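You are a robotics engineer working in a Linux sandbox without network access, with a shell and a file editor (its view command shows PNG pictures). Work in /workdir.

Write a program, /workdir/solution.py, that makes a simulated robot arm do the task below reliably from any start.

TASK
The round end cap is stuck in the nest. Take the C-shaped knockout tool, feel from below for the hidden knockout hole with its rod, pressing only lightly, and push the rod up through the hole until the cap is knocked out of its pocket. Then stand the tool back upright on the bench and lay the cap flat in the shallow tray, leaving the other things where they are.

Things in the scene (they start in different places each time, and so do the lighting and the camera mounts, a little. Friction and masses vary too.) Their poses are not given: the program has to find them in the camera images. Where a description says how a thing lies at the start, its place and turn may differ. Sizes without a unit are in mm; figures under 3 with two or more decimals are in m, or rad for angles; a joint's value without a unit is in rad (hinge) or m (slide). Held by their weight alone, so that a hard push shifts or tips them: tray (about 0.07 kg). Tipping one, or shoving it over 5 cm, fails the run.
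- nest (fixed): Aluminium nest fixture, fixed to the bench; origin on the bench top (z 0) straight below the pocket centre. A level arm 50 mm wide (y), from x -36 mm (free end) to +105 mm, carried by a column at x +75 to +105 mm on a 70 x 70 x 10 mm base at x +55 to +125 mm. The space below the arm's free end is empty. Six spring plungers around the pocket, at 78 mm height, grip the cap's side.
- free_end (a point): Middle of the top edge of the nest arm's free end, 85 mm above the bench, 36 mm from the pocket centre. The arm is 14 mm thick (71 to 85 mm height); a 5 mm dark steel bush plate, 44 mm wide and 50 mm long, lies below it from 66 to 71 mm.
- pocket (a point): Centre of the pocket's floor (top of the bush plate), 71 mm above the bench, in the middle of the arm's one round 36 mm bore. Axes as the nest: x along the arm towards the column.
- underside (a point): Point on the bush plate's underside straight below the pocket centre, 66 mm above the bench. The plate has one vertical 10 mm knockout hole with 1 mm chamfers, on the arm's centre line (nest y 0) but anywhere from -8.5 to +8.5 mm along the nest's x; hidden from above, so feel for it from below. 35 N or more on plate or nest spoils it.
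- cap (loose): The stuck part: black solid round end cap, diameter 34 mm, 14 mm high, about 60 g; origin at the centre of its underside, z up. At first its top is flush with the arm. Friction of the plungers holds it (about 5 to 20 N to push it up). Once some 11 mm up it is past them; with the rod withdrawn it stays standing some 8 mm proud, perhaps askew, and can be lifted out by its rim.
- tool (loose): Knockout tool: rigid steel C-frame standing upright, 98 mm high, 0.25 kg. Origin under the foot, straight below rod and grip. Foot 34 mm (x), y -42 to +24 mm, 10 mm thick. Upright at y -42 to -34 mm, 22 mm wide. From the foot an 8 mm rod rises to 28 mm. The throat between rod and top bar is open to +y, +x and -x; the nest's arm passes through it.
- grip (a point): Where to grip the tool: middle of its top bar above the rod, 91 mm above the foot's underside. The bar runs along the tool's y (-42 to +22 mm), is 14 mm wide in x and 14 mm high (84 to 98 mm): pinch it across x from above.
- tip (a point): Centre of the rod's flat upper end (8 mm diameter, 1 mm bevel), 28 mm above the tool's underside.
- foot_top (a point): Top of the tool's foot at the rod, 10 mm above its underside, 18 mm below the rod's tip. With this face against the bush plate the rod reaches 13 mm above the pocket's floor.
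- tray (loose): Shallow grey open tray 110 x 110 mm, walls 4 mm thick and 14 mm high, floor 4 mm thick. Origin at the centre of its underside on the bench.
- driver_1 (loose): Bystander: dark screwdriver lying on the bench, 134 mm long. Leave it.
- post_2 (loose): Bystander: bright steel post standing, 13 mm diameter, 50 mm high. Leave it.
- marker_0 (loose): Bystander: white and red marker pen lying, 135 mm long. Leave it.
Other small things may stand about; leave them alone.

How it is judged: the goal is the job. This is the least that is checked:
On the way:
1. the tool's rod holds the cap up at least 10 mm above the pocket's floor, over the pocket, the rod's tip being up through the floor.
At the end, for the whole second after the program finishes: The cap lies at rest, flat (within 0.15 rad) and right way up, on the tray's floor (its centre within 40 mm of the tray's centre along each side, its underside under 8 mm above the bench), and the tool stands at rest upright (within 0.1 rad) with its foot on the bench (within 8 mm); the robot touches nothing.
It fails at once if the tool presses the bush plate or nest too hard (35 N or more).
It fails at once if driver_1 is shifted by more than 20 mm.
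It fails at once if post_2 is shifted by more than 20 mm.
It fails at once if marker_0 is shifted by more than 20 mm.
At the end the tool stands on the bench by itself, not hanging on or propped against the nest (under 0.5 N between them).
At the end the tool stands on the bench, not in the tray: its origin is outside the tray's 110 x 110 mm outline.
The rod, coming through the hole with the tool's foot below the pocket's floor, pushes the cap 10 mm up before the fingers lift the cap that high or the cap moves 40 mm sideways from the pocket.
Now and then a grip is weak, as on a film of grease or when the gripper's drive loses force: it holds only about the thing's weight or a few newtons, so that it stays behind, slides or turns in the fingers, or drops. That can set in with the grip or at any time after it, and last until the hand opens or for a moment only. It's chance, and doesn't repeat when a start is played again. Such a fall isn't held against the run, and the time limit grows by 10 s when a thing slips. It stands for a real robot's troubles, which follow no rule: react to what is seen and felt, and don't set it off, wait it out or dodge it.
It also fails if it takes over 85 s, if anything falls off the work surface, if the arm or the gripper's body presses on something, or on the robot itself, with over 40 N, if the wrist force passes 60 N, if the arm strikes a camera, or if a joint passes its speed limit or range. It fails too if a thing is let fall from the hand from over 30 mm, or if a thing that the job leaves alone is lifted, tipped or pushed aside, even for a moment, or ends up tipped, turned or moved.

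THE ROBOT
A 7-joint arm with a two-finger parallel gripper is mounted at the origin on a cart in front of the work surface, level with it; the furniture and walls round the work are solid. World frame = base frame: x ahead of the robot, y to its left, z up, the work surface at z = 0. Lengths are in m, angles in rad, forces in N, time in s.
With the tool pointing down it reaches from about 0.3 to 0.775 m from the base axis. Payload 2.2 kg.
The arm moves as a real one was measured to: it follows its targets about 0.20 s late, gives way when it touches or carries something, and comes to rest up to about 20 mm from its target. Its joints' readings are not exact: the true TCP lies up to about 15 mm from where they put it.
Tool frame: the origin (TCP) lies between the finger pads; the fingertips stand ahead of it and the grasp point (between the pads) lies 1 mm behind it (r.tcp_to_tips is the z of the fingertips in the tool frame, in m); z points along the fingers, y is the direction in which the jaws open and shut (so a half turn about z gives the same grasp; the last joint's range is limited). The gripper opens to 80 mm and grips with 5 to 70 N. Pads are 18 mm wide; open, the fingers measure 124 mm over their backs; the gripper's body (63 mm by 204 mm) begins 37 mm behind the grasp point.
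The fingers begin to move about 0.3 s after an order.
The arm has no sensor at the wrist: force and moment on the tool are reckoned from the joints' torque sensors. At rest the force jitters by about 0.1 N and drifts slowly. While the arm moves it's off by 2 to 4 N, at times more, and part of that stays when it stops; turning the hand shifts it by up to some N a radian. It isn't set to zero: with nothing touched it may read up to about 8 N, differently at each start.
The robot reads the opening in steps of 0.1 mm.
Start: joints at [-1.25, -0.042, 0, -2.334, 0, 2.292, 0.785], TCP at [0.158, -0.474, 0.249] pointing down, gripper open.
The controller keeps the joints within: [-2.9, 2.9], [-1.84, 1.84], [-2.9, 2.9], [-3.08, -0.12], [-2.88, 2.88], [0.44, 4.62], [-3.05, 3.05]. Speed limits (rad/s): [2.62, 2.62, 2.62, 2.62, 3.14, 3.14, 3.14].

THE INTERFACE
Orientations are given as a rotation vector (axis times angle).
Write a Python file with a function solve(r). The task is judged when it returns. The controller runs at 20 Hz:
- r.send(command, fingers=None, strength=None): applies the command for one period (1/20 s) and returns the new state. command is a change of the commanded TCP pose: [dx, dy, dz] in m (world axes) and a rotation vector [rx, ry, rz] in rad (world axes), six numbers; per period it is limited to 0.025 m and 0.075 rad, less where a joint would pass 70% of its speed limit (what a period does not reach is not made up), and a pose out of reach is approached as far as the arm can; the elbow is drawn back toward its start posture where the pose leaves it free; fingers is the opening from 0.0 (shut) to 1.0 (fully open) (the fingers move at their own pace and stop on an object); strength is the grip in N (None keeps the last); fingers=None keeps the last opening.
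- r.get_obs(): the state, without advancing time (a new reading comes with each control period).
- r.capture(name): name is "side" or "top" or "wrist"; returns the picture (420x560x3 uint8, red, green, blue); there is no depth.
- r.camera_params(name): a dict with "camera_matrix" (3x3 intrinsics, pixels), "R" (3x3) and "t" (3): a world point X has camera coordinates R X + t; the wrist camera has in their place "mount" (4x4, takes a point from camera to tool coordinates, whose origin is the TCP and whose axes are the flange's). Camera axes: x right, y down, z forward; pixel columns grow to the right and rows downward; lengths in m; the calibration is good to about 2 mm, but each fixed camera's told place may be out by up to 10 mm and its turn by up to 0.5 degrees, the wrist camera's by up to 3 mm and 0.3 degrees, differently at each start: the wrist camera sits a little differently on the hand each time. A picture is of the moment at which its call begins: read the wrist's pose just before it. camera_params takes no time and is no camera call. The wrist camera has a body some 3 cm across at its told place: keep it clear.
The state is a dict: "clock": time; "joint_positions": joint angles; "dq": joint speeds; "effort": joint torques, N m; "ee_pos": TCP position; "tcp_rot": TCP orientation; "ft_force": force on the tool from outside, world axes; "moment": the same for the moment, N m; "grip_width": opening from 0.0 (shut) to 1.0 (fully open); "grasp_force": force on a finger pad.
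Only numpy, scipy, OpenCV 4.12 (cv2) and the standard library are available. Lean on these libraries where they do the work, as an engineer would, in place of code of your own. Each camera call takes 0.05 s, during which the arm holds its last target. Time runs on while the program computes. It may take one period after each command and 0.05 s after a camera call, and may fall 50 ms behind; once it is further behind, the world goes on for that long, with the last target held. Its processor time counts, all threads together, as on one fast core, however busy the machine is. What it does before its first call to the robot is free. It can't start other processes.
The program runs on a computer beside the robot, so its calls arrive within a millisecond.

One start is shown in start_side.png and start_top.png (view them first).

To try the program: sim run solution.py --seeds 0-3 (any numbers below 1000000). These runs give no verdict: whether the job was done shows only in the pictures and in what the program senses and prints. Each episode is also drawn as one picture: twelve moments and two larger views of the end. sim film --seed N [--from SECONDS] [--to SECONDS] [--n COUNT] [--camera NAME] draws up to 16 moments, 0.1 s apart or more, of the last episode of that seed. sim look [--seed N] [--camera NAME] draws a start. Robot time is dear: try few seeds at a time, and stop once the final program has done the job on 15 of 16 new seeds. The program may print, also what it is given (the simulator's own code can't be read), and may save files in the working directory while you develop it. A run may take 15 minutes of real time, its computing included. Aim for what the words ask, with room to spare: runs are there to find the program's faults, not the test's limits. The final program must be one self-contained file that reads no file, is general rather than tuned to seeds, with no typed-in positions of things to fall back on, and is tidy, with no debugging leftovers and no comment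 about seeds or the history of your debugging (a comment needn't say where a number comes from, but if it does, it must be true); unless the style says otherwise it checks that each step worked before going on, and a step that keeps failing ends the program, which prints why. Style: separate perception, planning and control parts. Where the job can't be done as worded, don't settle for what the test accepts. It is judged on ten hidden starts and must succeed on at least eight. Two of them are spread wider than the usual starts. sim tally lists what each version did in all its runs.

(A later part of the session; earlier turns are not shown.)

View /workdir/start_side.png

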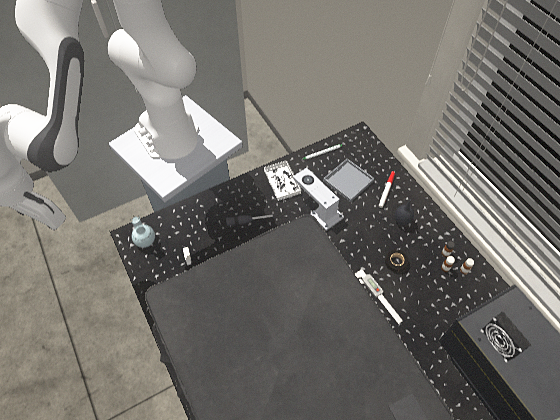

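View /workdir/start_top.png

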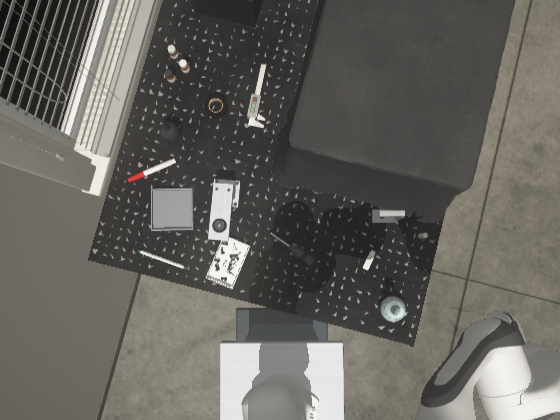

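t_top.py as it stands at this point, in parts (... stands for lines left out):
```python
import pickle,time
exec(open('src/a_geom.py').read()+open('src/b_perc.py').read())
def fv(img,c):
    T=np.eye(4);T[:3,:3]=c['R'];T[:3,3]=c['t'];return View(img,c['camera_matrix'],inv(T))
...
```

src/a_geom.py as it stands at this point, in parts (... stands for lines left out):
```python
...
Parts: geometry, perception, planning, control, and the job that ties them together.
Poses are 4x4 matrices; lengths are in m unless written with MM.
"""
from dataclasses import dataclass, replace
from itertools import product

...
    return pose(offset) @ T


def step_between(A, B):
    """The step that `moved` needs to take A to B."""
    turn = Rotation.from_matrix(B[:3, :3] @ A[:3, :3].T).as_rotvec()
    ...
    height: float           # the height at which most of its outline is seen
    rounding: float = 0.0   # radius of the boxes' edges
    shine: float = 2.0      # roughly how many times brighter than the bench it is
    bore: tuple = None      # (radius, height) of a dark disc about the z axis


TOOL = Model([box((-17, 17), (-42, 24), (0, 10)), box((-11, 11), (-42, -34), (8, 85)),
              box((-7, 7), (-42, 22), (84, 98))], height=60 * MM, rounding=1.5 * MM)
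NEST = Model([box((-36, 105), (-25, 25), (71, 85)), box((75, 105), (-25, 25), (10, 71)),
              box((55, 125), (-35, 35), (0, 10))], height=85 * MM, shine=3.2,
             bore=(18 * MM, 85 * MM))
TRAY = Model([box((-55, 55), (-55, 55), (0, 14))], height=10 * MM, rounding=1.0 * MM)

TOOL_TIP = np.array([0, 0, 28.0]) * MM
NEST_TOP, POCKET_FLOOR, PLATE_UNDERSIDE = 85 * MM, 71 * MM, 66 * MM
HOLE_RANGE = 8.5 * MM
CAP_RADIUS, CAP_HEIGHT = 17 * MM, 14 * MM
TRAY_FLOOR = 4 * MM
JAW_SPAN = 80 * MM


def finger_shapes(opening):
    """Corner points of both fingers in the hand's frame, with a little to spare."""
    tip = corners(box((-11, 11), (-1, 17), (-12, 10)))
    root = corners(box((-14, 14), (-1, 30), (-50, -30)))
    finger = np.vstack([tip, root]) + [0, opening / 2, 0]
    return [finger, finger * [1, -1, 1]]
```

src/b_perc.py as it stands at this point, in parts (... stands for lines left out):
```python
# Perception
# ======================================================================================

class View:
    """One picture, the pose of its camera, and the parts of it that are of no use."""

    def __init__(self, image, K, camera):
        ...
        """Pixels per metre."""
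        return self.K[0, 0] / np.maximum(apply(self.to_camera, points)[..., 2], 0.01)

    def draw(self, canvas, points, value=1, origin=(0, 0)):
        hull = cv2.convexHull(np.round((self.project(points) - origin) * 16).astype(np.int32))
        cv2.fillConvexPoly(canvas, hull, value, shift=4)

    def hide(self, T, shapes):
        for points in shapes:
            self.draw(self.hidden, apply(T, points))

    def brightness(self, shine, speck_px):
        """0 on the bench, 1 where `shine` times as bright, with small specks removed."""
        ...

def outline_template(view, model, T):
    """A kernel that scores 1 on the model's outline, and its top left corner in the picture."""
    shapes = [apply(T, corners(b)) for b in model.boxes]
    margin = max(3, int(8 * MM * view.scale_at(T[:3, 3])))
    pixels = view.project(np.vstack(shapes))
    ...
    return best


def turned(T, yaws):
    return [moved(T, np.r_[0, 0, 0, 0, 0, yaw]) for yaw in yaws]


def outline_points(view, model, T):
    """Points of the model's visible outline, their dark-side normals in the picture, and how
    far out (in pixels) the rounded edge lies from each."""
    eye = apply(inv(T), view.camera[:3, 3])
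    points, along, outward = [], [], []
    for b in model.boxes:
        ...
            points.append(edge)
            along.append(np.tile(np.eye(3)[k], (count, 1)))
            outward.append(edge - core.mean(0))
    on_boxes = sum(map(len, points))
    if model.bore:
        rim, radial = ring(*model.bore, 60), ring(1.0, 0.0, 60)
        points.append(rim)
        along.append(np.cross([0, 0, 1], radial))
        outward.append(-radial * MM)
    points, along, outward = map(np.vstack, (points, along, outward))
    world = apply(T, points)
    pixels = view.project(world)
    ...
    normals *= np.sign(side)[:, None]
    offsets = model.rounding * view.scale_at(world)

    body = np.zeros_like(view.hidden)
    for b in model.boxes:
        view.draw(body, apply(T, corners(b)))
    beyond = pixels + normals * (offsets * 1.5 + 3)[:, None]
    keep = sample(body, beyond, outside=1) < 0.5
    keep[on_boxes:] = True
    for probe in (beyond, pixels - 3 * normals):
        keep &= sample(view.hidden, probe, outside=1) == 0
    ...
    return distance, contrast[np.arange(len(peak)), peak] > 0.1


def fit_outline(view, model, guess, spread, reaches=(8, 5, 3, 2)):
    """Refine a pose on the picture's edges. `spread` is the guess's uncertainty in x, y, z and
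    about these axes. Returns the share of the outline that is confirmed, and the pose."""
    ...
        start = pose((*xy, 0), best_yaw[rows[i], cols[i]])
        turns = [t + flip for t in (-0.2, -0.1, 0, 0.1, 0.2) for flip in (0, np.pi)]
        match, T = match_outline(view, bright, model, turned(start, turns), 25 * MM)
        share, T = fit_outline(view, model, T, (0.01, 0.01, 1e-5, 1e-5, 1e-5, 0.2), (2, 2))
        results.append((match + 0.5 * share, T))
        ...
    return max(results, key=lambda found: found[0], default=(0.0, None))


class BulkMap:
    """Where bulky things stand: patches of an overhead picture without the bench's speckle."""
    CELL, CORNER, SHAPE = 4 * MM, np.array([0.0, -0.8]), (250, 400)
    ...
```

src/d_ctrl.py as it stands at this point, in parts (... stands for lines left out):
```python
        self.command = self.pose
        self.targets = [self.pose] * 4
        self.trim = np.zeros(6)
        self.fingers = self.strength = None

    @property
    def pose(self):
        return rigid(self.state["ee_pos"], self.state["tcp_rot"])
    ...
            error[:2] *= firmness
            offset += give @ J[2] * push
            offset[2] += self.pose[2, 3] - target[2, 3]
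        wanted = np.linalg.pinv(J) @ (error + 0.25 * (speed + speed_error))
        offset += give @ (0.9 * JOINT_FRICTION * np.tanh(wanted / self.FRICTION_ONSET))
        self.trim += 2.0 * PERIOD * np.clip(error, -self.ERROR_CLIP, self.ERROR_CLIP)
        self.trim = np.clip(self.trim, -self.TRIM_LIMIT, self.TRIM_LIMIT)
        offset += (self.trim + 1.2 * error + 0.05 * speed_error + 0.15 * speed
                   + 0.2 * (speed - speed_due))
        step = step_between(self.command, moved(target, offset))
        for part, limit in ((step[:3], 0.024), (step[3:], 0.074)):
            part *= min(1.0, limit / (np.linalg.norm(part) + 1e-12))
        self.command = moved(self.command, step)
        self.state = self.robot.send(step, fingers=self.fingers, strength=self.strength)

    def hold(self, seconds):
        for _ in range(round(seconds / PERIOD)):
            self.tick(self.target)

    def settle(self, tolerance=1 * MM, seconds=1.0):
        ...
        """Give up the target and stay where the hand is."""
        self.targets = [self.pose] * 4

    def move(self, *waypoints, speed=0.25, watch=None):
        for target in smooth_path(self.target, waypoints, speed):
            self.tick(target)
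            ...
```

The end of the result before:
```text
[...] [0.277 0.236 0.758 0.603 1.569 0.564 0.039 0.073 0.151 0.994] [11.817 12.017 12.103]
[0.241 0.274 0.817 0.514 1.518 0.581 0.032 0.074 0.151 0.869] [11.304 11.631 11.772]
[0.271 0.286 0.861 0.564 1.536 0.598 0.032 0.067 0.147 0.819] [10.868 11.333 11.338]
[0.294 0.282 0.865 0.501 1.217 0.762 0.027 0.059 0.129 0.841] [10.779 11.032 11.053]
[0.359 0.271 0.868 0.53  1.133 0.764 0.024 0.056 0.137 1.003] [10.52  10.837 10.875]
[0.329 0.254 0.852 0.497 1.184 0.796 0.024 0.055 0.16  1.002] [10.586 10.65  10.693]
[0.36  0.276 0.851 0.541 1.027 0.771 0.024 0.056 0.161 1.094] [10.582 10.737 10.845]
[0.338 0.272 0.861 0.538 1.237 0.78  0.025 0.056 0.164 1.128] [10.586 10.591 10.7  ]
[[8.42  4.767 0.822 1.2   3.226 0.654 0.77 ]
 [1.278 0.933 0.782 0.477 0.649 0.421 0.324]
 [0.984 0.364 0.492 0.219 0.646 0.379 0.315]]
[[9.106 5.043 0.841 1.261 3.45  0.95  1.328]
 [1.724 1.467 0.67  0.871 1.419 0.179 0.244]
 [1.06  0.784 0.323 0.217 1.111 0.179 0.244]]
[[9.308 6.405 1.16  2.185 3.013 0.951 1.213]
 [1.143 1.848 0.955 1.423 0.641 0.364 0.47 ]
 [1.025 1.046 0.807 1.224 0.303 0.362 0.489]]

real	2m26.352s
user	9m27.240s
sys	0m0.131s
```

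```bash
cd /workdir; python3 - <<'E'
import re
s=open('src/a_geom.py').read()
s=s.replace('''TOOL_TIP = np''','''TOOL_BAR = np.array([0, -10.0, 91]) * MM      # middle of the top bar's length
TOOL_LENGTH = 64 * MM                         # of the top bar
TOOL_TIP = np''').replace("JAW_SPAN = 80 * MM","JAW_SPAN, FINGERTIP = 80 * MM, 8 * MM")
s=s.replace('''def step_between''','''def raised(T, dz):
    return shifted(T, (0, 0, dz))


def step_between''')
s=s.replace('''    bore: tuple = None      # (radius, height) of a dark disc about the z axis
''','''    bore: tuple = None      # (radius, height) of a dark disc about the z axis

    def shapes(self, T):
        return [apply(T, corners(b)) for b in self.boxes]
''')
s=s.replace('''    tip = corners(box((-11, 11), (-1, 17), (-12, 10)))
    root = corners(box((-14, 14), (-1, 30), (-50, -30)))''','''    tip = corners(box((-10, 10), (-1, 15), (-12, 10)))
    root = corners(box((-14, 14), (0, 30), (-50, -30)))''')
open('src/a_geom.py','w').write(s)

s=open('src/b_perc.py').read()
s=s[:s.index('class BulkMap')]
s=s.replace('''    def hide(self, T, shapes):
        for points in shapes:
            self.draw(self.hidden, apply(T, points))
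''','''    def mask(self, shapes):
        canvas = np.zeros(self.grey.shape, np.uint8)
        for points in shapes:
            self.draw(canvas, points)
        return canvas

    def without(self, shapes):
        """The same view, with what these convex shapes cover set aside."""
        other = copy(self)
        other.hidden = self.hidden | self.mask(shapes)
        return other
''')
s=s.replace("shapes = [apply(T, corners(b)) for b in model.boxes]","shapes = model.shapes(T)")
s=s.replace("def draw(self, canvas, points, value=1, origin","def draw(self, canvas, points, origin").replace("hull, value, shift","hull, 1, shift")
a=s.index("    on_boxes = sum");b=s.index("    points, along, outward = map")
s=s[:a]+s[b:]
s=s.replace('''
    body = np.zeros_like(view.hidden)
    for b in model.boxes:
        view.draw(body, apply(T, corners(b)))
''','').replace("sample(body, beyond, outside=1) < 0.5\n    keep[on_boxes:] = True","sample(view.mask(model.shapes(T)), beyond, outside=1) < 0.5")
s=s.replace('''def turned(T, yaws):
    return [moved(T, np.r_[0, 0, 0, 0, 0, yaw]) for yaw in yaws]
''','''def turned(T, yaws):
    return [moved(T, np.r_[0, 0, 0, 0, 0, yaw]) for yaw in yaws]


def end_for_end(tool):
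    """The tool's pose after half a turn about the middle of its bar."""
    return tool @ pose(TOOL_BAR, np.pi) @ pose(-TOOL_BAR)
''')
s+='''def locate(view, model, guess, reach=0.0, turn=0.1, spread=(0.01, 0.01, 0.008, 0.02, 0.02, 0.1)):
    """Find a model in a close picture, within `reach` and `turn` of a guessed pose.
    Returns the share of its outline that is confirmed, and the pose."""
    if not reach:
        return fit_outline(view, model, guess, spread)
    bright = view.brightness(model.shine, 7)
    yaws = np.linspace(-turn, turn, 1 + 2 * round(turn / 0.1))
    _, T = match_outline(view, bright, model, turned(guess, yaws), reach)
    if reach > 20 * MM:
        _, T = match_outline(view, bright, model, turned(T, (-0.05, 0, 0.05)), 10 * MM)
    return fit_outline(view, model, T, spread, (14, 10, 6, 4, 3, 2))


def find_cap(view, near, reach):
    """Find the cap's top (bright dot, grey disc, black rim) at the height of `near` and within
    `reach` of it. Returns a score up to 1, and the top's centre."""
    cell = 0.5 * MM if reach < 50 * MM else MM
    half, size = int(15.5 * MM / cell), int(reach / cell)
    r = np.hypot(*np.mgrid[-half:half + 1, -half:half + 1]) * cell
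    pattern = np.log(np.select([r < 3 * MM, r < 12 * MM], [170, 80], 30)).astype(np.float32)
    grid = np.moveaxis(np.mgrid[-half - size:half + size + 1, -half - size:half + size + 1], 0, -1)
    plane = np.dstack([grid * cell, np.zeros(grid.shape[:2])]) + near
    patch = np.log(sample(view.grey, view.project(plane), view.bench_level) + 5)
    score = cv2.matchTemplate(patch, cv2.GaussianBlur(pattern, (3, 3), 0), cv2.TM_CCOEFF_NORMED,
                              mask=(r < 15.5 * MM).astype(np.float32))
    score[~(np.abs(score) <= 1)] = 0
    row, col = np.unravel_index(score.argmax(), score.shape)
    return float(score[row, col]), plane[row + half, col + half]


def cap_lift(view, nest):
    """How far the cap's top stands above the nest, from where its dot is seen against the
    pocket's axis; None if it is not seen in the pocket."""
    axis = apply(nest, np.outer(NEST_TOP + np.arange(-4, 20, 0.5) * MM, [0, 0, 1]))
    score, centre = find_cap(view, apply(nest, [0, 0, NEST_TOP + 6 * MM]), 12 * MM)
    misses = np.linalg.norm(view.project(axis) - view.project(centre), axis=1)
    if score < CAP_SEEN or misses.min() > 5 * MM * view.scale_at(centre):
        return None
    return apply(inv(nest), axis[misses.argmin()])[2] - NEST_TOP


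class BenchMap:
    """What covers the bench, from an overhead picture: its speckle is missing under bulky things.

    Each layer holds the depth inside such things' outlines (negative outside):
    "bulky": anything large; "dark": the large dark things, which rules out floor and cart;
    "clutter": anything at all that the tool should not be stood on.
    """
    CELL, CORNER, SHAPE = 4 * MM, np.array([0.0, -0.8]), (250, 400)

    def __init__(self, view, tool, nest, tray):
        self.shift = np.zeros(3)        # from the picture's coordinates to the arm's
        cells = np.moveaxis(np.indices(self.SHAPE), 0, -1) * self.CELL + self.CORNER
        ground = np.dstack([cells, np.zeros(self.SHAPE)])
        pixels = view.project(ground)
        grey = view.grey.astype(np.uint8)
        background = cv2.medianBlur(grey, 9).astype(np.float32)
        dark = background < 1.7 * view.bench_level
        specks = dark & (view.grey > 1.5 * background + 8)
        tool_mask = cv2.dilate(view.mask(TOOL.shapes(tool)), np.ones((7, 7), np.uint8)) > 0
        tray_mask, nest_mask = (view.mask(s) > 0 for s in (TRAY.shapes(tray), NEST.shapes(nest)))

        to_speck = ndimage.distance_transform_edt(~(specks | tool_mask | tray_mask | nest_mask))
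        cores = sample(to_speck, pixels, outside=100) / view.scale_at(ground) > 28 * MM
        bulky = ndimage.distance_transform_edt(~cores) * self.CELL < 24 * MM
        dark_cores = ndimage.binary_opening(cores & (sample(dark * 1.0, pixels) > 0.5), iterations=4)

        _, labels, stats, _ = cv2.connectedComponentsWithStats(specks.astype(np.uint8))
        streaks = specks & (stats[:, 2:4].max(1) > 11)[labels]
        small = (streaks | (cv2.medianBlur(grey, 7) > 1.3 * view.bench_level)) & ~tool_mask
        small = sample((small | tray_mask | nest_mask) * 1.0, pixels) > 0.2
        nest_cells = sample(view.mask([p * [1, 1, 0] for p in NEST.shapes(nest)]), pixels) > 0.5
        self.layers = {
            "bulky": self.depths(bulky | nest_cells),
            "dark": self.depths(ndimage.distance_transform_edt(~dark_cores) * self.CELL < 24 * MM),
            "clutter": self.depths(bulky | small | nest_cells)}

    def depths(self, covered):
        distance = ndimage.distance_transform_edt
        return self.CELL * (distance(covered) - distance(~covered))

    def depth(self, layer, points):
        at = ((np.asarray(points) - self.shift)[:, :2] - self.CORNER) / self.CELL
        return ndimage.map_coordinates(self.layers[layer], at.T, order=1, mode="nearest")


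class Cameras:
    """Turns the robot's pictures into views."""

    def __init__(self, robot):
        self.robot = robot

    def overhead(self):
        params = self.robot.camera_params("top")
        to_camera = pose(params["t"])
        to_camera[:3, :3] = params["R"]
        return View(self.robot.capture("top"), params["camera_matrix"], inv(to_camera))

    def wrist(self):
        """The wrist camera's view without the fingers, and the hand's pose at that moment."""
        params, state = self.robot.camera_params("wrist"), self.robot.get_obs()
        hand = rigid(state["ee_pos"], state["tcp_rot"])
        view = View(self.robot.capture("wrist"), params["camera_matrix"], hand @ params["mount"])
        fingers = finger_shapes(state["grip_width"] * JAW_SPAN)
        return view.without([apply(hand, f) for f in fingers]), hand

'''
s=s.replace('''
class View:''','''
OUTLINE_SEEN = 0.6      # least share of an outline that counts as a sighting
CAP_SEEN = 0.6          # least score that counts as a sighting of the cap


class View:''')
open('src/b_perc.py','w').write(s)
s=open('src/a_geom.py').read().replace("from dataclasses","from collections import Counter\nfrom copy import copy\nfrom dataclasses");open('src/a_geom.py','w').write(s)

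s=open('src/d_ctrl.py').read()
s=s.replace("0.25 * (speed + speed_error)","0.3 * (speed + speed_error)").replace("0.9 * JOINT","0.86 * JOINT").replace("* 5e-4","* 3e-4").replace("2.0 * PERIOD * np.clip","1.4 * PERIOD * np.clip").replace("1.2 * error + 0.05 * speed_error + 0.15 * speed","0.75 * error + 0.025 * speed_error + 0.06 * speed").replace("0.2 * (speed - speed_due)","0.16 * (speed - speed_due)")
s=s.replace("        self.fingers = self.strength = None\n","        self.fingers = self.strength = None\n        self.grip_width = None      # the opening while something is held\n")
s=s.replace('''strength=self.strength)
''','''strength=self.strength)
        if self.grip_width and self.opening < self.grip_width - 8 * MM:
            self.grip_width = None
            raise StepFailed("it slipped out of the fingers")
''')
s=s[:s.index("    def move(self")]+'''    def move(self, *waypoints, speed=0.25, max_force=14.0):
        """Move through the waypoints; fails if something is in the way."""
        start, free = self.pose, self.force
        for target in smooth_path(self.target, waypoints, speed):
            self.tick(target)
            turn = np.linalg.norm(step_between(start, self.pose)[3:])
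            if np.linalg.norm(self.force - free) > max_force + 12 * turn:   # turning skews the reading
                self.stop()
                raise StepFailed("the hand met something in its way")

    def touch(self, travel, speed=0.015, force=3.0):
        """Move up or down by at most `travel` until something resists; True if it did."""
        sign, free, felt = np.sign(travel), self.force[2], 0
        for _ in range(int(abs(travel) / (speed * PERIOD))):
            self.tick(raised(self.target, sign * speed * PERIOD))
            behind = sign * (self.targets[1][2, 3] - self.pose[2, 3])
            resistance = sign * (free - self.force[2])
            felt = felt + 1 if resistance > force and behind > 0.6 * MM else 0
            if felt >= 2 or behind > 5 * MM:
                self.targets = [raised(self.target, self.pose[2, 3] - self.target[2, 3])] * 4
                return True
        return False

    def set_fingers(self, opening, strength=None):
        self.fingers, self.strength, self.grip_width = opening / JAW_SPAN, strength, None

    def wait_for_fingers(self):
        self.hold(0.4)
        for _ in range(40):
            before = self.opening
            self.hold(0.1)
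            if abs(self.opening - before) < 0.15 * MM:
                break

    def grasp(self, width, strength):
        """Close the fingers on something of about this width."""
        self.set_fingers(0.0, strength)
        self.wait_for_fingers()
        if abs(self.opening - width) > 5 * MM:
            raise StepFailed(f"the fingers closed to {self.opening / MM:.0f} mm")
        self.grip_width = self.opening

    def release(self, opening):
        self.set_fingers(opening)
        self.wait_for_fingers()


class Rod:
    """Feels and pushes with the held tool's rod. Coordinates are those of the nest."""
    FEELING_FORCE, MOST_FORCE = 4.5, 27.0
    SWEEP_SPEED = 7 * MM
    IN_HOLE = PLATE_UNDERSIDE + 3 * MM
    NEAR_RELEASE = POCKET_FLOOR + 3.5 * MM
    RELEASED = POCKET_FLOOR + 8.5 * MM
    SEATED = POCKET_FLOOR + 13 * MM

    def __init__(self, arm, nest, held, check_grip):
        self.arm, self.nest, self.held, self.check_grip = arm, nest, held, check_grip
        self.unloaded = arm.force[2]
        self.effort = self.FEELING_FORCE
        self.checked_at = self.tip[2]

    def tip_with(self, hand):
        return apply(inv(self.nest) @ hand @ self.held, TOOL_TIP)

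    @property
    def tip(self):
        return self.tip_with(self.arm.pose)

    @property
    def load(self):
        return self.unloaded - self.arm.force[2]

    def press(self, effort, xy=None):
        """Press upwards for one period, towards `xy` or else yielding sideways; returns the rise."""
        before, target = self.tip[2], self.arm.target
        if xy is not None:
            target = shifted(target, self.nest[:3, :2] @ (xy - self.tip_with(target)[:2]))
        self.arm.tick(target, push=effort, firmness=0.0 if xy is None else 1.0)
        return self.tip[2] - before

    def watch_grip(self):
        """A hand that rises may have left the tool behind, so look every few millimetres."""
        if self.tip[2] > self.checked_at + 3 * MM:
            self.checked_at = self.tip[2]
            self.check_grip()

    def find_hole(self):
        """Touch the plate, then slide along it in widening lanes until the rod goes in."""
        if not self.arm.touch(self.IN_HOLE + MM - self.tip[2], speed=0.01, force=2.5):
            return
        if self.tip[2] < PLATE_UNDERSIDE - 2.5 * MM:
            raise StepFailed("the tool met something below the plate")
        self.checked_at = self.tip[2]
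        end, xy = HOLE_RANGE + 1.5 * MM, self.tip_with(self.arm.target)[:2]
        for lane, y in enumerate(np.array([0, 2, -2, 4, -4]) * MM):
            heading = -1 if lane % 2 else 1
            for goal in (np.array([xy[0], y]), np.array([heading * end, y])):
                count = int(np.linalg.norm(goal - xy) / (self.SWEEP_SPEED * PERIOD)) + 2
                for point in np.linspace(xy, goal, count):
                    if self.tip[2] > self.IN_HOLE:
                        return
                    correction = 0.08 * np.clip(self.FEELING_FORCE - self.load, -4, 4)
                    self.effort = np.clip(self.effort + correction, 1, 11)
                    self.press(self.effort, point)
                xy = goal
            self.check_grip()
        raise StepFailed("the rod found no hole")

    def push_cap(self):
        """Push steadily at first. The plungers let go abruptly, so pass them in short pulses
        that are over before the foot can strike the plate. Then seat the foot gently."""
        self.arm.targets = [shifted(self.arm.target, step_between(self.arm.target, self.arm.pose)[:3])] * 4
        effort, gentle = self.effort, self.effort + 1.5
        while self.tip[2] < self.NEAR_RELEASE:
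            speed = self.press(effort) / PERIOD
            effort += 0.35 if speed < 4 * MM else -0.4 if speed > 12 * MM else 0.05
            self.watch_grip()
            if self.load > self.MOST_FORCE or effort > self.MOST_FORCE + 9:
                raise StepFailed("the cap does not give")
        while self.tip[2] < self.RELEASED:
            rest, rise = min(gentle, effort), 0.0
            for share in (0.55, 1, 0.45, 0, 0, 0):
                rise += self.press(rest + share * (effort - rest))
                if self.tip[2] > self.RELEASED:
                    break
            effort += 2.0 if rise < 0.3 * MM else 1.0 if rise < 0.7 * MM else 0.1
            self.watch_grip()
            if effort > self.MOST_FORCE + 16:
                raise StepFailed("the cap does not pass the plungers")
        effort, still = gentle, 0
        for _ in range(60):
            speed = self.press(effort) / PERIOD
            self.watch_grip()
            still = still + 1 if abs(speed) < 3 * MM else 0
            if still >= 3 and self.tip[2] > self.SEATED - 1.5 * MM:
                return
            effort = min(effort + 0.3, 18) if still else effort
        raise StepFailed("the rod did not go all the way up")

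'''
open('src/d_ctrl.py','w').write(s)
E
cat >> src/c_plan.py <<'E'

CARRY_HEIGHT = 68 * MM      # of the tool's foot: over the small things that stand about
ENTRY_HEIGHT = 31 * MM      # of the foot, with the rod's tip clear below the bush plate
BODY = np.array([(x, y, -0.04) for x in (-0.03, 0.03) for y in np.linspace(-0.102, 0.102, 11)])
WRIST = ring(0.05, -0.12, 12)
CAMERA = ring(0.02, -0.07, 8) + [0.078, 0.012, 0]
FOOT = np.array([(x, y, 0) for x in (-17, 0, 17) for y in np.linspace(-42, 24, 7)]) * MM


def azimuth(T):
    return np.arctan2(T[1, 3], T[0, 3])


def last_joint(hand):
    """The last joint's angle for a downward hand whose camera is not turned to the right."""
    return np.pi / 4 - (yaw_of(hand) - azimuth(hand) + 1.5) % (2 * np.pi) + 1.5


def in_range(hand):
    return abs(last_joint(hand)) < 2.95


def crowding(bench, hand):
    """Cost of a raised hand's nearness to furniture. Outlines are taken at bench level, where a
    draped cover is at its widest, so a little overlap is free."""
    depth = bench.depth("dark", apply(hand, np.vstack([BODY, WRIST, CAMERA]))).max()
    return (max(0.0, depth - 15 * MM) / (10 * MM)) ** 2


def plan_tool_grip(bench, tool):
    """A hand pose that pinches the top bar by its ends, camera towards the robot; None if the
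    last joint cannot reach one.

    Pinched across its width, the hand's long body would point away from the robot and meet
    whatever stands behind the tool, and the bar would hide the cap from the camera.
    """
    options = []
    for side, skew, lean in product((0, np.pi), np.arange(-0.24, 0.25, 0.04), (0, 0.12, 0.24)):
        hand = tool @ hand_down(TOOL_BAR - [0, 0, MM], side + skew) @ rigid((0, 0, 0), (0, -lean, 0))
        if in_range(hand) and last_joint(hand) < -1.1:
            options.append((crowding(bench, hand) + (skew / 0.13) ** 2 + (lean / 0.25) ** 2, hand))
    return min(options, key=lambda option: option[0], default=(0, None))[1]


def plan_turning_grip(bench, tool):
    """A hand pose that pinches the bar across its width, and the turn after which the tool can
    be taken by its ends."""
    hands = [tool @ hand_down(TOOL_BAR - [0, 0, MM], yaw) for yaw in (np.pi / 2, -np.pi / 2)]
    turn = wrap(2 * (azimuth(tool) - yaw_of(tool))) / 2
    return min(hands, key=lambda hand: abs(last_joint(hand) + 1)), turn


def plan_hover(tool):
    """A hand pose from which the wrist camera sees a tool that stands about here."""
    bar, outward = apply(tool, TOOL_BAR), azimuth(tool)
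    yaw = outward + np.clip(wrap(2 * (yaw_of(tool) - outward)) / 2, -0.5, 0.2)
    return pose(bar, yaw) @ hand_down((-25 * MM, 0, 75 * MM), np.pi)


def plan_first_swing(hand, goal):
    """Waypoints that turn the camera round to the robot's side, high up and close to the base."""
    start_yaw = yaw_of(hand)
    turn = (yaw_of(goal) - start_yaw) % (2 * np.pi)
    waypoints = []
    for share in (0.3, 0.6, 0.85):
        angle = azimuth(hand) + share * (azimuth(goal) - azimuth(hand))
        xyz = (0.40 * np.cos(angle), 0.40 * np.sin(angle), 0.25)
        waypoints.append(hand_down(xyz, start_yaw + share * turn))
    return waypoints + [goal]


def plan_transfer(bench, start, goal):
    """Waypoints from one raised hand pose to another, bowed towards the base if it is crowded."""
    def along(a, b, share):
        return moved(a, share * step_between(a, b))

    def cost(route):
        return max(crowding(bench, along(a, b, share))
                   for a, b in zip([start] + route, route) for share in (0.25, 0.5, 0.75, 1))

    options = []
    for pull in (0, 0.02, 0.04, 0.06):
        vias = [along(start, goal, share) for share in (0.25, 0.75)]
        route = [shifted(T, -pull * pose(yaw=azimuth(T))[:3, 0]) for T in vias] + [goal]
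        options.append((cost(route) + 5 * pull, route))
    return min(options, key=lambda option: option[0])[1]


def working_pose(nest, tool, x=0.0, y=0.0, z=ENTRY_HEIGHT):
    """The tool square to the nest with its rod at (x, y), facing the way it faces now."""
    return nest @ pose((x, y, z), 0 if nest[:3, 0] @ tool[:3, 0] > 0 else np.pi)


def is_at_nest(nest, tool):
    """Whether the tool could catch on the nest's arm if it were lifted."""
    foot = apply(inv(nest) @ tool, FOOT)
    return foot[:, 0].max() > -41 * MM and np.abs(foot[:, 1]).min() < 30 * MM


def plan_doorway(bench, nest, tool, held, towards):
    """Tool poses from the open bench, on the side of `towards`, to just outside the nest's
    arm. The last is at entry height, and the rod can go straight in from there."""
    side = np.sign(apply(inv(nest), towards)[1])
    open_side = np.sign(nest[:3, 1] @ tool[:3, 1])
    if open_side == side:
        spots = [(-66 * MM, side * 75 * MM), (-66 * MM, 0.0)]
    else:
        spots = [min(((x * MM, side * 62 * MM) for x in range(0, -70, -10)), key=lambda xy: crowding(
            bench, working_pose(nest, tool, *xy) @ inv(held)) - 10 * xy[0])]
    return ([working_pose(nest, tool, *xy, CARRY_HEIGHT) for xy in spots]
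            + [working_pose(nest, tool, *spots[-1])])


def plan_parking(bench, nest, tool, held, bench_z):
    """The nearest pose at which the tool can be stood on clear bench and taken again."""
    options = []
    for dx, dy in product(np.arange(-0.09, 0.091, 0.015), repeat=2):
        spot = pose((tool[0, 3] + dx, tool[1, 3] + dy, bench_z), yaw_of(tool))
        in_nest_frame = apply(inv(nest), apply(spot, TOOL_BAR))
        same_side = in_nest_frame[1] * apply(inv(nest), tool[:3, 3])[1] > 0
        if abs(in_nest_frame[1]) < 92 * MM or not same_side:
            continue
        closeness = max(0.0, bench.depth("clutter", apply(spot, FOOT)).max() + 15 * MM)
        options.append((np.hypot(dx, dy) / 0.03 + closeness / (2 * MM)
                        + crowding(bench, spot @ inv(held)), spot))
    return min(options, key=lambda option: option[0])[1]


def plan_low_hand(bench, spots, hand_now):
    """A downward hand pose at one of the spots (the first is best) that keeps the hand's body
    and the camera clear of bulky things."""
    options = []
    for spot, yaw in product(spots, np.arange(0, 2 * np.pi, 0.1)):
        hand = hand_down(spot, yaw)
        swing = last_joint(hand) - last_joint(hand_now)
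        if in_range(hand) and abs(swing) < 2.8:
            depth = bench.depth("bulky", apply(hand, np.vstack([BODY, CAMERA]))).max()
            options.append(((max(0.0, depth + 35 * MM) / (10 * MM)) ** 2 + 0.6 * abs(swing)
                            + np.linalg.norm(spot - spots[0]) / (15 * MM), hand))
    return min(options, key=lambda option: option[0])[1]


def plan_pocket_hand(bench, nest, centre):
    """A hand pose at the cap, turned so that both open fingertips are over the nest's arm."""
    hands = [hand_down(centre, yaw_of(nest) + np.pi + turn) for turn in (-0.35, 0.35)]
    return min(hands, key=lambda hand: crowding(bench, hand) + 100 * (not in_range(hand)))

E
cat > src/e_job.py <<'E'

# ======================================================================================
# The job
# ======================================================================================

class Job:
    """Works through the steps, checks each, and recovers when one fails."""
    TRIES = 4
    TOOL_GRIP, CAP_GRIP = 70.0, 35.0

    def __init__(self, robot):
        self.arm, self.cameras = Arm(robot), Cameras(robot)
        self.bench = self.nest = self.tray = self.tool = self.tool_home = None
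        self.held = None            # the tool's pose in the hand, while it is held
        self.cap = None             # the centre of the cap's top, once it has left the pocket
        self.nest_measured = self.cap_knocked = self.tool_stood = self.cap_laid = False

    def run(self):
        failures = Counter()
        while step := self.next_step():
            try:
                step()
            except StepFailed as reason:
                name = step.__name__.replace("_", " ")
                print(f"{self.arm.clock:.1f} s: {name} failed: {reason}")
                failures[name] += 1
                self.recover()
                if failures[name] >= self.TRIES:
                    print(f"Giving up: {name} failed {self.TRIES} times.")
                    return
        print(f"Done after {self.arm.clock:.1f} s.")

    def next_step(self):
        for done, step in ((self.bench, self.survey), (self.nest_measured, self.measure_nest),
                           (self.cap_knocked, self.knock_cap_out),
                           (self.tool_stood, self.stand_tool), (self.cap_laid, self.lay_cap)):
            if not done:
                return step
        return None

    def recover(self):
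        """Get to an open, empty hand above the things on the bench."""
        self.arm.stop()
        if self.held is not None and self.arm.grip_width:
            try:
                self.park_tool()
            except StepFailed as reason:
                print(f"{self.arm.clock:.1f} s: parking the tool failed: {reason}")
                self.arm.stop()
        if self.held is not None:
            self.tool, self.held = self.arm.pose @ self.held, None
            self.tool = pose((*self.tool[:2, 3], self.nest[2, 3]), yaw_of(self.tool))
        low = self.arm.pose[2, 3] < 50 * MM
        self.arm.release(46 * MM if low else JAW_SPAN)
        self.arm.move(raised(self.arm.target, max(0.17 - self.arm.pose[2, 3], 0.01)),
                      speed=0.15, max_force=np.inf)

    # ---- looking ---------------------------------------------------------------------

    def survey(self):
        view = self.cameras.overhead()
        found = {}
        for name, model, yaws in (("tray", TRAY, np.pi / 2), ("nest", NEST, 2 * np.pi),
                                  ("tool", TOOL, np.pi)):
            taken = [(T[:2, 3], 60 * MM) for T in found.values()]
            if "nest" in found:
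                taken.append((apply(found["nest"], [0.08, 0, 0])[:2], 50 * MM))
            score, found[name] = find_on_bench(view, model, yaws, taken)
            if score < 0.75:
                raise StepFailed(f"the overhead camera does not show the {name}")
        self.tray, self.nest, self.tool = found["tray"], found["nest"], found["tool"]
        self.bench = BenchMap(view, self.tool, self.nest, self.tray)

    def measure_nest(self):
        """See the nest from close by, and carry its offset over to the rest of the survey."""
        hover = pose(self.nest[:3, 3], yaw_of(self.nest)) @ hand_down((-0.015, 0, 0.18), np.pi)
        if last_joint(self.arm.pose) > -1:
            self.arm.move(*plan_first_swing(self.arm.target, hover), speed=0.3)
        else:
            self.arm.move(hover)
        self.arm.settle(3 * MM)
        share, nest = locate(self.cameras.wrist()[0], NEST, self.nest, 40 * MM)
        if share < OUTLINE_SEEN:
            raise StepFailed("the wrist camera does not show the nest")
        self.bench.shift = nest[:3, 3] - self.nest[:3, 3]
        self.tool, self.tray = (shifted(T, self.bench.shift) for T in (self.tool, self.tray))
        self.nest, self.nest_measured = nest, True

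    def refine_nest(self, view, hand):
        if self.held is not None:
            view = view.without(TOOL.shapes(hand @ self.held)[1:])
        share, nest = locate(view, NEST, self.nest, spread=(0.004, 0.004, 0.003, 0.01, 0.01, 0.02))
        if share < OUTLINE_SEEN:
            raise StepFailed("the nest is not where it was")
        self.nest = nest

    def without_nest(self, view):
        return view.without(NEST.shapes(self.nest))

    def find_tool(self):
        """Hover over where the tool should stand and measure its pose."""
        self.travel(plan_hover(self.tool))
        self.arm.settle(3 * MM)
        view = self.without_nest(self.cameras.wrist()[0])
        for reach, turn in ((35 * MM, 0.2), (80 * MM, 0.8)):
            share, tool = max((locate(view, TOOL, guess, reach, turn)
                               for guess in (self.tool, end_for_end(self.tool))),
                              key=lambda found: found[0])
            if share > OUTLINE_SEEN:
                self.tool = tool
                return
        raise StepFailed("the tool is not standing where it was last seen")

    def check_grip(self, allowed=2.5 * MM):
        """Measure the tool in the hand; fails if it has shifted. Returns the view and hand pose."""
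        view, hand = self.cameras.wrist()
        expected = hand @ self.held
        share, tool = locate(self.without_nest(view), TOOL, expected,
                             spread=(0.003, 0.002, 0.006, 0.02, 0.06, 0.04))
        shift = max(np.linalg.norm(apply(tool, p) - apply(expected, p)) for p in (TOOL_TIP, TOOL_BAR))
        if share < OUTLINE_SEEN or shift > allowed:
            raise StepFailed("the tool has shifted in the fingers")
        return view, hand, tool

    def measure_grip(self):
        """Find the tool in the hand afresh."""
        view, hand = self.cameras.wrist()
        view, before = self.without_nest(view), hand @ self.held
        guesses = [raised(before, -drop) for drop in (0, 5 * MM, 10 * MM)] + turned(before, (-0.15, 0.15))
        guesses += [before @ rigid(TOOL_BAR, (0, swing, 0)) @ pose(-TOOL_BAR) for swing in (-0.15, 0.15)]
        best = 0.0
        for guess in guesses:
            share, tool = fit_outline(view, TOOL, guess, (0.004, 0.002, 0.008, 0.03, 0.15, 0.15),
                                      (14, 10, 6, 4, 2))
            if share > max(best, OUTLINE_SEEN):
                best, self.held = share, inv(hand) @ tool
            if best > 0.85:
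                break
        return best > 0

    # ---- the tool --------------------------------------------------------------------

    def travel(self, goal, speed=0.25):
        self.arm.move(*plan_transfer(self.bench, self.arm.target, goal), speed=speed)

    def carry(self, *tool_poses, speed, max_force=14.0):
        self.arm.move(*(T @ inv(self.held) for T in tool_poses), speed=speed, max_force=max_force)

    @property
    def held_tool(self):
        return self.arm.target @ self.held

    def close_on_tool(self, grip, width):
        """Go down to a planned grip, correcting it from close by, and close the fingers."""
        grip_on_tool = inv(self.tool) @ grip
        self.arm.set_fingers(JAW_SPAN)
        self.arm.move(raised(grip, 28 * MM), speed=0.15)
        self.arm.settle(1.5 * MM)
        share, tool = locate(self.without_nest(self.cameras.wrist()[0]), TOOL, self.tool)
        if share > OUTLINE_SEEN:
            self.tool = tool
        grip = self.tool @ grip_on_tool
        if abs(apply(inv(self.nest), grip[:3, 3])[1]) < 88 * MM:
            lowest = apply(self.nest, [0, 0, NEST_TOP])[2] + FINGERTIP + 4.5 * MM
            grip = raised(grip, max(0.0, lowest - grip[2, 3]))
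        self.arm.move(raised(grip, 20 * MM), grip, speed=0.05, max_force=7.0)
        if self.arm.settle() > 4 * MM:
            raise StepFailed("the hand cannot get to the tool")
        self.tool_stood = False
        self.arm.grasp(width, self.TOOL_GRIP)
        self.held = inv(self.arm.pose) @ self.tool

    def take_tool(self):
        self.find_tool()
        grip = plan_tool_grip(self.bench, self.tool)
        if grip is None:
            self.turn_tool()
            self.find_tool()
            grip = plan_tool_grip(self.bench, self.tool)
        if grip is None:
            raise StepFailed("the tool faces a way that the hand cannot turn to")
        self.close_on_tool(grip, TOOL_LENGTH)
        if self.tool_home is None:
            self.tool_home = self.tool
        height = apply(self.tool, TOOL_BAR)[2]
        self.arm.move(raised(self.arm.target, 12 * MM), speed=0.06)
        self.arm.settle(2 * MM, 0.5)
        if not self.measure_grip() or apply(self.arm.pose @ self.held, TOOL_BAR)[2] < height + 8 * MM:
            raise StepFailed("the tool stayed behind")

    def turn_tool(self):
        """Turn the tool where it stands."""
        grip, turn = plan_turning_grip(self.bench, self.tool)
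        self.arm.move(raised(grip, 75 * MM))
        self.close_on_tool(grip, 14 * MM)
        lifted = raised(self.arm.target, 8 * MM)
        self.arm.move(lifted, *turned(lifted, [turn]), speed=0.05)
        self.set_tool_down(self.tool[2, 3])

    def set_tool_down(self, bench_z):
        """Lower the tool until it stands, let go and rise clear of it."""
        self.arm.move(raised(self.arm.target, bench_z + 7 * MM - self.held_tool[2, 3]),
                      speed=0.08, max_force=8.0)
        self.arm.settle(2 * MM, 0.4)
        if not self.arm.touch(-22 * MM):
            raise StepFailed("the tool did not reach the bench")
        self.tool, self.held = self.arm.pose @ self.held, None
        self.arm.release(JAW_SPAN)
        self.arm.move(raised(self.arm.target, 40 * MM), speed=0.12)

    def withdraw(self):
        """Draw the rod down and take the tool off the nest's arm; returns the way out from there."""
        tool = self.held_tool
        x, y, z = apply(inv(self.nest), tool[:3, 3])
        if z > ENTRY_HEIGHT + 2 * MM:
            self.arm.move(raised(self.arm.target, ENTRY_HEIGHT - z), speed=0.04, max_force=25.0)
        way_in = plan_doorway(self.bench, self.nest, tool, self.held, self.tool_home[:3, 3])
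        self.carry(working_pose(self.nest, tool, x, y), way_in[-1], speed=0.07)
        return way_in[-2::-1]

    def park_tool(self):
        """Stand a poorly held tool on the nearest clear patch of bench."""
        self.measure_grip()
        if self.held_tool[2, 3] < self.tool[2, 3] + 15 * MM and np.linalg.norm(
                self.held_tool[:2, 3] - self.tool[:2, 3]) < 10 * MM:
            if is_at_nest(self.nest, self.tool):
                return
            self.set_tool_down(self.tool[2, 3])
            return
        if is_at_nest(self.nest, self.held_tool):
            way_out = self.withdraw()
            if len(way_out) > 1:
                self.carry(*way_out, speed=0.08)
        spot = plan_parking(self.bench, self.nest, self.held_tool, self.held, self.nest[2, 3])
        self.carry(raised(spot, self.held_tool[2, 3] - spot[2, 3]), speed=0.08)
        self.set_tool_down(spot[2, 3])

    def knock_cap_out(self):
        self.take_tool()
        tool = self.held_tool
        if not is_at_nest(self.nest, tool):
            way_in = plan_doorway(self.bench, self.nest, tool, self.held, tool[:3, 3])
            lifted = pose((*tool[:2, 3], self.tool[2, 3] + CARRY_HEIGHT), yaw_of(tool))
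            hands = [T @ inv(self.held) for T in (lifted, *way_in)]
            self.arm.move(hands[0], *plan_transfer(self.bench, hands[0], hands[1]), *hands[2:-1],
                          speed=0.14)
            self.arm.settle(3 * MM, 0.3)
            self.check_grip()
            self.arm.move(hands[-1], speed=0.1, max_force=8.0)
            self.arm.settle(2 * MM, 0.5)
            view, hand, tool = self.check_grip()
            self.held = inv(hand) @ tool
            self.refine_nest(view, hand)
        first_x = -HOLE_RANGE + MM
        self.carry(working_pose(self.nest, tool, first_x), speed=0.07, max_force=8.0)
        self.arm.settle(1.5 * MM, 0.5)
        self.refine_nest(*self.check_grip()[:2])
        self.carry(working_pose(self.nest, tool, first_x, z=ENTRY_HEIGHT + 2 * MM), speed=0.03)
        self.arm.settle(0.7 * MM, 0.6)

        rod = Rod(self.arm, self.nest, self.held, self.check_grip)
        rod.find_hole()
        rod.push_cap()
        lift = cap_lift(self.check_grip(allowed=1.5 * MM)[0], self.nest)
        if lift is not None and lift < 8 * MM:
            raise StepFailed("the cap has not come up")
        self.cap_knocked = True
        self.arm.stop()

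    def tool_stands_clear(self):
        near_nest = np.abs(apply(inv(self.nest) @ self.tool, FOOT)[:, 1]).min() < 45 * MM
        in_tray = np.abs(apply(inv(self.tray), self.tool[:3, 3])[:2]).max() < 70 * MM
        on_bench = tilt_of(self.tool) < 0.07 and self.tool[2, 3] < self.tool_home[2, 3] + 6 * MM
        return on_bench and not near_nest and not in_tray

    def stand_tool(self):
        if self.held is None:
            self.find_tool()
            if self.tool_stands_clear():
                self.tool_stood = True
                return
            self.take_tool()
        if is_at_nest(self.nest, self.held_tool):
            way_out = self.withdraw()
            self.check_grip()
        else:
            way_out = [raised(self.held_tool, self.tool[2, 3] + CARRY_HEIGHT - self.held_tool[2, 3])]
        hands = [T @ inv(self.held) for T in (*way_out, raised(self.tool_home, CARRY_HEIGHT))]
        self.arm.move(*hands[:-1], *plan_transfer(self.bench, hands[-2], hands[-1]), speed=0.14)
        self.arm.settle(3 * MM, 0.3)
        self.check_grip()
        self.set_tool_down(self.tool_home[2, 3])
        self.arm.settle(3 * MM, 0.3)
        share, tool = locate(self.cameras.wrist()[0], TOOL, self.tool, 10 * MM)
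        if share < OUTLINE_SEEN:
            raise StepFailed("the tool is not seen standing")
        self.tool = tool
        if not self.tool_stands_clear():
            raise StepFailed("the tool does not stand clear and upright")
        self.tool_stood = True

    # ---- the cap ---------------------------------------------------------------------

    def close_on_cap(self, hand, surface_z, clearance):
        """Feel for the surface round the cap with open fingertips, and grasp just above it."""
        self.arm.set_fingers(50 * MM)
        above = raised(hand, surface_z + FINGERTIP + 7 * MM - hand[2, 3])
        self.arm.move(raised(above, 25 * MM), above, speed=0.08, max_force=8.0)
        self.arm.settle(1 * MM, 0.6)
        if not self.arm.touch(-15 * MM, speed=0.012):
            raise StepFailed("the fingertips found no surface beside the cap")
        self.arm.move(raised(self.arm.target, clearance), speed=0.02)
        self.arm.grasp(2 * CAP_RADIUS, self.CAP_GRIP)
        self.arm.stop()

    def take_cap_from_pocket(self):
        top = apply(self.nest, [0, 0, NEST_TOP])
        self.arm.set_fingers(50 * MM)
        self.travel(raised(plan_pocket_hand(self.bench, self.nest, top), 55 * MM))
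        self.arm.settle(2 * MM)
        view, hand = self.cameras.wrist()
        self.refine_nest(view, hand)
        lift, top = cap_lift(view, self.nest), apply(self.nest, [0, 0, NEST_TOP])
        if lift is None:
            self.cap = top
            raise StepFailed("the cap is not in the pocket")
        if lift < 3 * MM:
            self.cap_knocked = False
            raise StepFailed("the cap has gone back into the pocket")
        self.close_on_cap(plan_pocket_hand(self.bench, self.nest, top), top[2], 0.7 * MM)

    def find_loose_cap(self):
        """Look round where the cap was last known to be; returns its top's centre."""
        outward = np.arctan2(self.cap[1], self.cap[0])
        floor = self.nest[2, 3]
        for side in (0, 1, -1):
            at = pose((*self.cap[:2], floor), outward)
            self.travel(at @ hand_down((0, side * 0.07, 0.19), np.pi))
            self.arm.settle(3 * MM)
            view = self.cameras.wrist()[0]
            score, cap = max((find_cap(view, np.r_[self.cap[:2], floor + z + CAP_HEIGHT], 0.16)
                              for z in (0, NEST_TOP)), key=lambda found: found[0])
            if score > CAP_SEEN + 0.1:
                return cap
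        raise StepFailed("the cap is not seen right way up")

    def in_tray(self, cap, reach):
        return np.abs(apply(inv(self.tray), cap)[:2]).max() < reach and cap[2] < 60 * MM

    def lay_cap(self):
        if self.cap is None:
            self.take_cap_from_pocket()
        else:
            self.cap = cap = self.find_loose_cap()
            if self.in_tray(cap, 32 * MM):
                self.cap_laid = True
                return
            if np.linalg.norm(cap[:2] - apply(self.nest, [0, 0, NEST_TOP])[:2]) < 8 * MM:
                self.cap = None
                return
            if cap[2] > 60 * MM:
                hand = plan_pocket_hand(self.bench, self.nest, cap)
            else:
                hand = plan_low_hand(self.bench, [cap], self.arm.target)
            self.arm.move(raised(hand, 0.14 - hand[2, 3]))
            self.close_on_cap(hand, cap[2] - CAP_HEIGHT, 4 * MM)
        try:
            self.place_cap()
        except StepFailed:
            self.cap = self.arm.pose[:3, 3]
            raise

    def place_cap(self):
        height = apply(self.nest, [0, 0, NEST_TOP])[2] + 32 * MM
        self.arm.move(raised(self.arm.target, height - self.arm.target[2, 3]), speed=0.06,
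                      max_force=20.0)
        offsets = [(0, 0)] + [xy for xy in product((-12, 0, 12), repeat=2) if any(xy)]
        spots = [apply(self.tray, [x * MM, y * MM, 0]) for x, y in offsets]
        hand = plan_low_hand(self.bench, spots, self.arm.target)
        self.arm.move(raised(hand, height - hand[2, 3]), speed=0.18)
        self.arm.settle(3 * MM, 0.5)
        share, tray = locate(self.without_nest(self.cameras.wrist()[0]), TRAY, self.tray, 25 * MM)
        if share > 0.45:
            hand, self.tray = shifted(hand, tray[:3, 3] - self.tray[:3, 3]), tray
        self.arm.move(raised(hand, 60 * MM), raised(hand, TRAY_FLOOR + FINGERTIP + 17 * MM),
                      speed=0.1, max_force=8.0)
        self.arm.settle(2 * MM, 0.4)
        if not self.arm.touch(-25 * MM, force=2.5):
            raise StepFailed("the cap did not reach the tray's floor")
        self.arm.release(44 * MM)
        self.arm.move(raised(self.arm.target, 80 * MM), speed=0.12)
        self.arm.settle(3 * MM, 0.4)
        score, cap = find_cap(self.cameras.wrist()[0], apply(self.tray, [0, 0, TRAY_FLOOR + CAP_HEIGHT]),
                              45 * MM)
        if score < CAP_SEEN or not self.in_tray(cap, 32 * MM):
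            raise StepFailed("the cap is not seen lying in the tray")
        self.cap_laid = True


def solve(r):
    Job(r).run()
E
cat > src/z_dbg.py <<'E'

import pickle
np.set_printoptions(suppress=True,linewidth=200,precision=1)
FAULT=None
def solve(r):
    log=[];shots=[];g=globals();out=[]
    def P(*a): print('%.1f'%job.arm.clock,*a)
    class R:
        def __getattr__(s,n): return getattr(r,n)
        def capture(s,n):
            s.img=r.capture(n);return s.img
        def send(s,c,**k):
            if FAULT: k=FAULT(job,k,stack) or k
            o=r.send(c,**k); log.append(dict(o,target=job.arm.target,trim=job.arm.trim.copy(),tag=stack[-1] if stack else '',cmd=c,rod=(rods[-1].tip,rods[-1].load,pushes[-1]) if rods and stack and stack[-1] in ('find_hole','push_cap') else None)); return o
    rr=R();job=Job(rr);stack=[];rods=[];pushes=[0];notes=[]
    ow=Cameras.wrist
    def w(s):
        v,h=ow(s);shots.append([rr.img,v.K,v.camera,v.hidden,[]]);return v,h
    Cameras.wrist=w
    of=fit_outline
    def f(v,m,guess,*a,**k):
        s,T=of(v,m,guess,*a,**k)
        if shots and stack[-1]!='survey':
            n={id(TOOL):'TOOL',id(NEST):'NEST',id(TRAY):'TRAY'}.get(id(m),'?');shots[-1][4].append((n,T));d=step_between(guess,T)
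            notes.append('#%d %s %.2f d%.1f'%(len(shots)-1,n[:2],s,np.linalg.norm(d[:3])*1e3))
        return s,T
    g['fit_outline']=f
    oc=find_cap
    def c(*a):
        s,p=oc(*a);shots[-1][4].append(('CAP',pose(p-[0,0,.014])));notes.append('#%d cap %.2f'%(len(shots)-1,s));return s,p
    g['find_cap']=c
    ol=cap_lift
    def l(*a):
        x=ol(*a);notes.append('lift %s'%(x and round(x*1e3,1)));return x
    g['cap_lift']=l
    og=plan_tool_grip
    def pg(b,t):
        h=og(b,t)
        if h is not None: notes.append('tool %s yaw %.2f skew %.2f lean %.2f crowd %.1f q7 %.2f'%(t[:3,3]*1e3,yaw_of(t),wrap(2*(yaw_of(h)-yaw_of(t)))/2,np.arccos(min(1,-h[:3,2]@t[:3,2])),crowding(b,h),last_joint(h)))
        return h
    g['plan_tool_grip']=pg
    ot=Arm.tick
    def tk(s,t,push=None,**k):
        pushes[-1]=push;return ot(s,t,push=push,**k)
    Arm.tick=tk
    oo=Arm.touch
    def tc(s,tr,**k):
        z=s.pose[2,3];x=oo(s,tr,**k);notes.append('touch %s %.1f'%(x,(s.pose[2,3]-z)*1e3));return x
    Arm.touch=tc
    def wrapm(C,n):
        o=getattr(C,n)
        def m(s,*a,**k):
            stack.append(n)
            if C is Rod: rods.append(s)
            i=len(log)
            try: return o(s,*a,**k)
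            finally:
                stack.pop()
                if C is Rod: notes.append('tip %s maxload %.1f maxff %.1f'%(s.tip*1e3,max([0]+[x['rod'][1] for x in log[i:] if x['rod']]),max([0]+[x['rod'][2] or 0 for x in log[i:] if x['rod']])))
                if n=='take_tool' and job.held is not None: notes.append('w %.1f held yaw %.2f q7 %.2f'%(job.arm.opening*1e3,wrap(2*yaw_of(job.held))/2,job.arm.state['joint_positions'][6]))
                if n=='close_on_cap': notes.append('w %.1f'%(job.arm.opening*1e3))
                P(n,'; '.join(notes));notes.clear()
        m.__name__=n;setattr(C,n,m)
    for n in 'measure_nest take_tool turn_tool knock_cap_out stand_tool park_tool recover close_on_cap lay_cap'.split(): wrapm(Job,n)
    for n in ('find_hole','push_cap'): wrapm(Rod,n)
    try: job.run()
    finally:
        k=int(abs(r.camera_params('top')['t'][0])*1e9)%1000000;print('key',k)
        pickle.dump((log,shots),open(f'd/k{k}.pkl','wb'))
E
cat > go.sh <<'E'
#!/bin/bash
# usage: go.sh seeds [faultfile]
cd /workdir; cat src/[a-e]_*.py > solution.py; cat solution.py src/z_dbg.py $2 > dbg.py
sim run dbg.py --seeds $1 > d/out.txt; awk '/^seed [0-9]+:/{s=$2; gsub(":","",s)} /^ *key/{system("mv d/k"$2".pkl d/r"s".pkl"); next} !/printed:|drawn, pic/{sub(/peaks \(.*limit\)/,"peaks");print}' d/out.txt
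E
chmod +x go.sh; sed -i "s/stack\[-1\]!='survey'/stack/" src/z_dbg.py; ./go.sh 1-2
```

```text
seed 1: ran (72.12 s, 0.42 s of it while the program computed)
  peaks: {'wrist_N': 31.38, 'joint_speed': 0.31}
    5.0 measure_nest #0 NE 0.92 d5.8
    10.7 take_tool #1 TO 0.93 d1.3; #1 TO 0.77 d1.1; tool [ 505.4 -148.8    5.3] yaw 0.16 skew -0.08 lean 0.12 crowd 0.2 q7 -2.74; #2 TO 0.96 d2.7; #3 TO 0.92 d1.6; w 63.1 held yaw -0.07 q7 -2.83
    16.7 find_hole #4 TO 0.92 d0.2; #5 TO 0.95 d0.2; #5 NE 0.81 d1.9; #6 TO 1.00 d0.3; #6 NE 0.67 d2.7; touch False 4.8; tip [-8.5  0.6 65.7] maxload 2.3 maxff 0.0
    20.5 push_cap #7 TO 0.99 d0.3; tip [-6.9  0.6 66.8] maxload 27.0 maxff 30.4
    20.5 knock_cap_out 
    20.5 s: knock cap out failed: the cap does not give
    20.8 park_tool #8 TO 1.00 d0.8
    20.8 s: parking the tool failed: the hand met something in its way
    22.1 recover 
    27.1 take_tool #9 TO 0.85 d2.2; #9 TO 0.63 d1.9; tool [499.4  74.5   5.3] yaw 0.29 skew -0.00 lean 0.00 crowd 0.0 q7 -2.52; #10 TO 0.90 d1.8; #11 TO 0.93 d1.7; w 62.6 held yaw -0.00 q7 -2.48
    31.3 find_hole #12 TO 0.96 d0.8; #12 NE 0.80 d2.6; touch True 5.9; tip [ 2.2 -0.5 69.7] maxload 4.9 maxff 5.5
    33.3 push_cap #13 TO 0.98 d1.5; #14 TO 0.98 d1.6; #15 TO 0.97 d2.2; #16 TO 0.96 d3.3; tip [ 2.  -0.6 83.7] maxload 6.0 maxff 8.6
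    33.3 knock_cap_out #17 TO 0.97 d1.3
    33.3 s: knock cap out failed: the tool has shifted in the fingers
    38.9 park_tool #18 TO 0.97 d1.5; touch True -7.8
    39.9 recover 
    44.4 take_tool #19 TO 0.96 d1.3; #19 TO 0.67 d0.7; tool [506.6 -14.3   5. ] yaw 0.25 skew 0.00 lean 0.00 crowd 0.0 q7 -2.65; #20 TO 0.94 d1.7; #21 TO 0.93 d2.0; w 63.1 held yaw -0.00 q7 -2.63
    50.5 find_hole #22 TO 0.97 d0.4; #23 TO 0.97 d0.2; #23 NE 0.91 d3.1; #24 TO 1.00 d0.4; #24 NE 0.78 d2.7; touch True 5.5; tip [ 1.5 -0.7 69.2] maxload 5.8 maxff 5.1
    52.1 push_cap #25 TO 0.99 d0.7; #26 TO 0.99 d1.3; #27 TO 0.99 d1.1; #28 TO 0.93 d1.3; tip [ 1.4 -0.9 84. ] maxload 11.1 maxff 7.2
    52.1 knock_cap_out #29 TO 0.97 d0.6; #29 cap 0.84; lift 17.0
    59.3 stand_tool #30 TO 0.96 d0.0; #31 TO 0.98 d0.1; touch True -5.5; #32 TO 0.94 d0.6
    63.7 close_on_cap #33 NE 0.90 d2.4; #33 cap 0.86; lift 9.5; touch True -8.2; w 32.8
    70.7 lay_cap #34 TR 0.80 d0.7; touch True -11.3; #35 cap 0.94
    Done after 70.7 s.
seed 2: ran (42.68 s, 0.42 s of it while the program computed)
  peaks: {'wrist_N': 9.69, 'joint_speed': 0.34}
    5.4 measure_nest #0 NE 0.90 d5.9
    11.1 take_tool #1 TO 0.68 d1.8; #1 TO 0.91 d2.0; tool [ 483.  -149.6    4.3] yaw -0.08 skew 0.00 lean 0.00 crowd 0.0 q7 -2.59; #2 TO 0.90 d1.4; #3 TO 0.92 d0.9; w 63.1 held yaw -0.00 q7 -2.60
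    19.7 find_hole #4 TO 0.95 d0.3; #5 TO 0.94 d0.3; #5 NE 0.96 d1.4; #6 TO 0.96 d0.3; #6 NE 0.74 d2.2; touch True 5.7; tip [ 5.6  0.5 69.3] maxload 5.1 maxff 5.6
    22.0 push_cap #7 TO 0.94 d0.6; #8 TO 0.96 d0.6; #9 TO 0.95 d0.6; #10 TO 0.93 d1.1; #11 TO 0.93 d0.6; tip [ 5.7  0.4 84.1] maxload 7.4 maxff 10.3
    22.0 knock_cap_out #12 TO 0.92 d0.6; #12 cap 0.74; lift 10.5
    30.1 stand_tool #13 TO 0.92 d0.1; #14 TO 0.96 d0.2; touch True -5.7; #15 TO 0.91 d0.7
    34.9 close_on_cap #16 NE 0.93 d2.8; #16 cap 0.88; lift 9.5; touch True -7.6; w 32.8
    41.3 lay_cap #17 TR 0.87 d1.0; touch True -10.8; #18 cap 0.95
    Done after 41.3 s.
2 run
```

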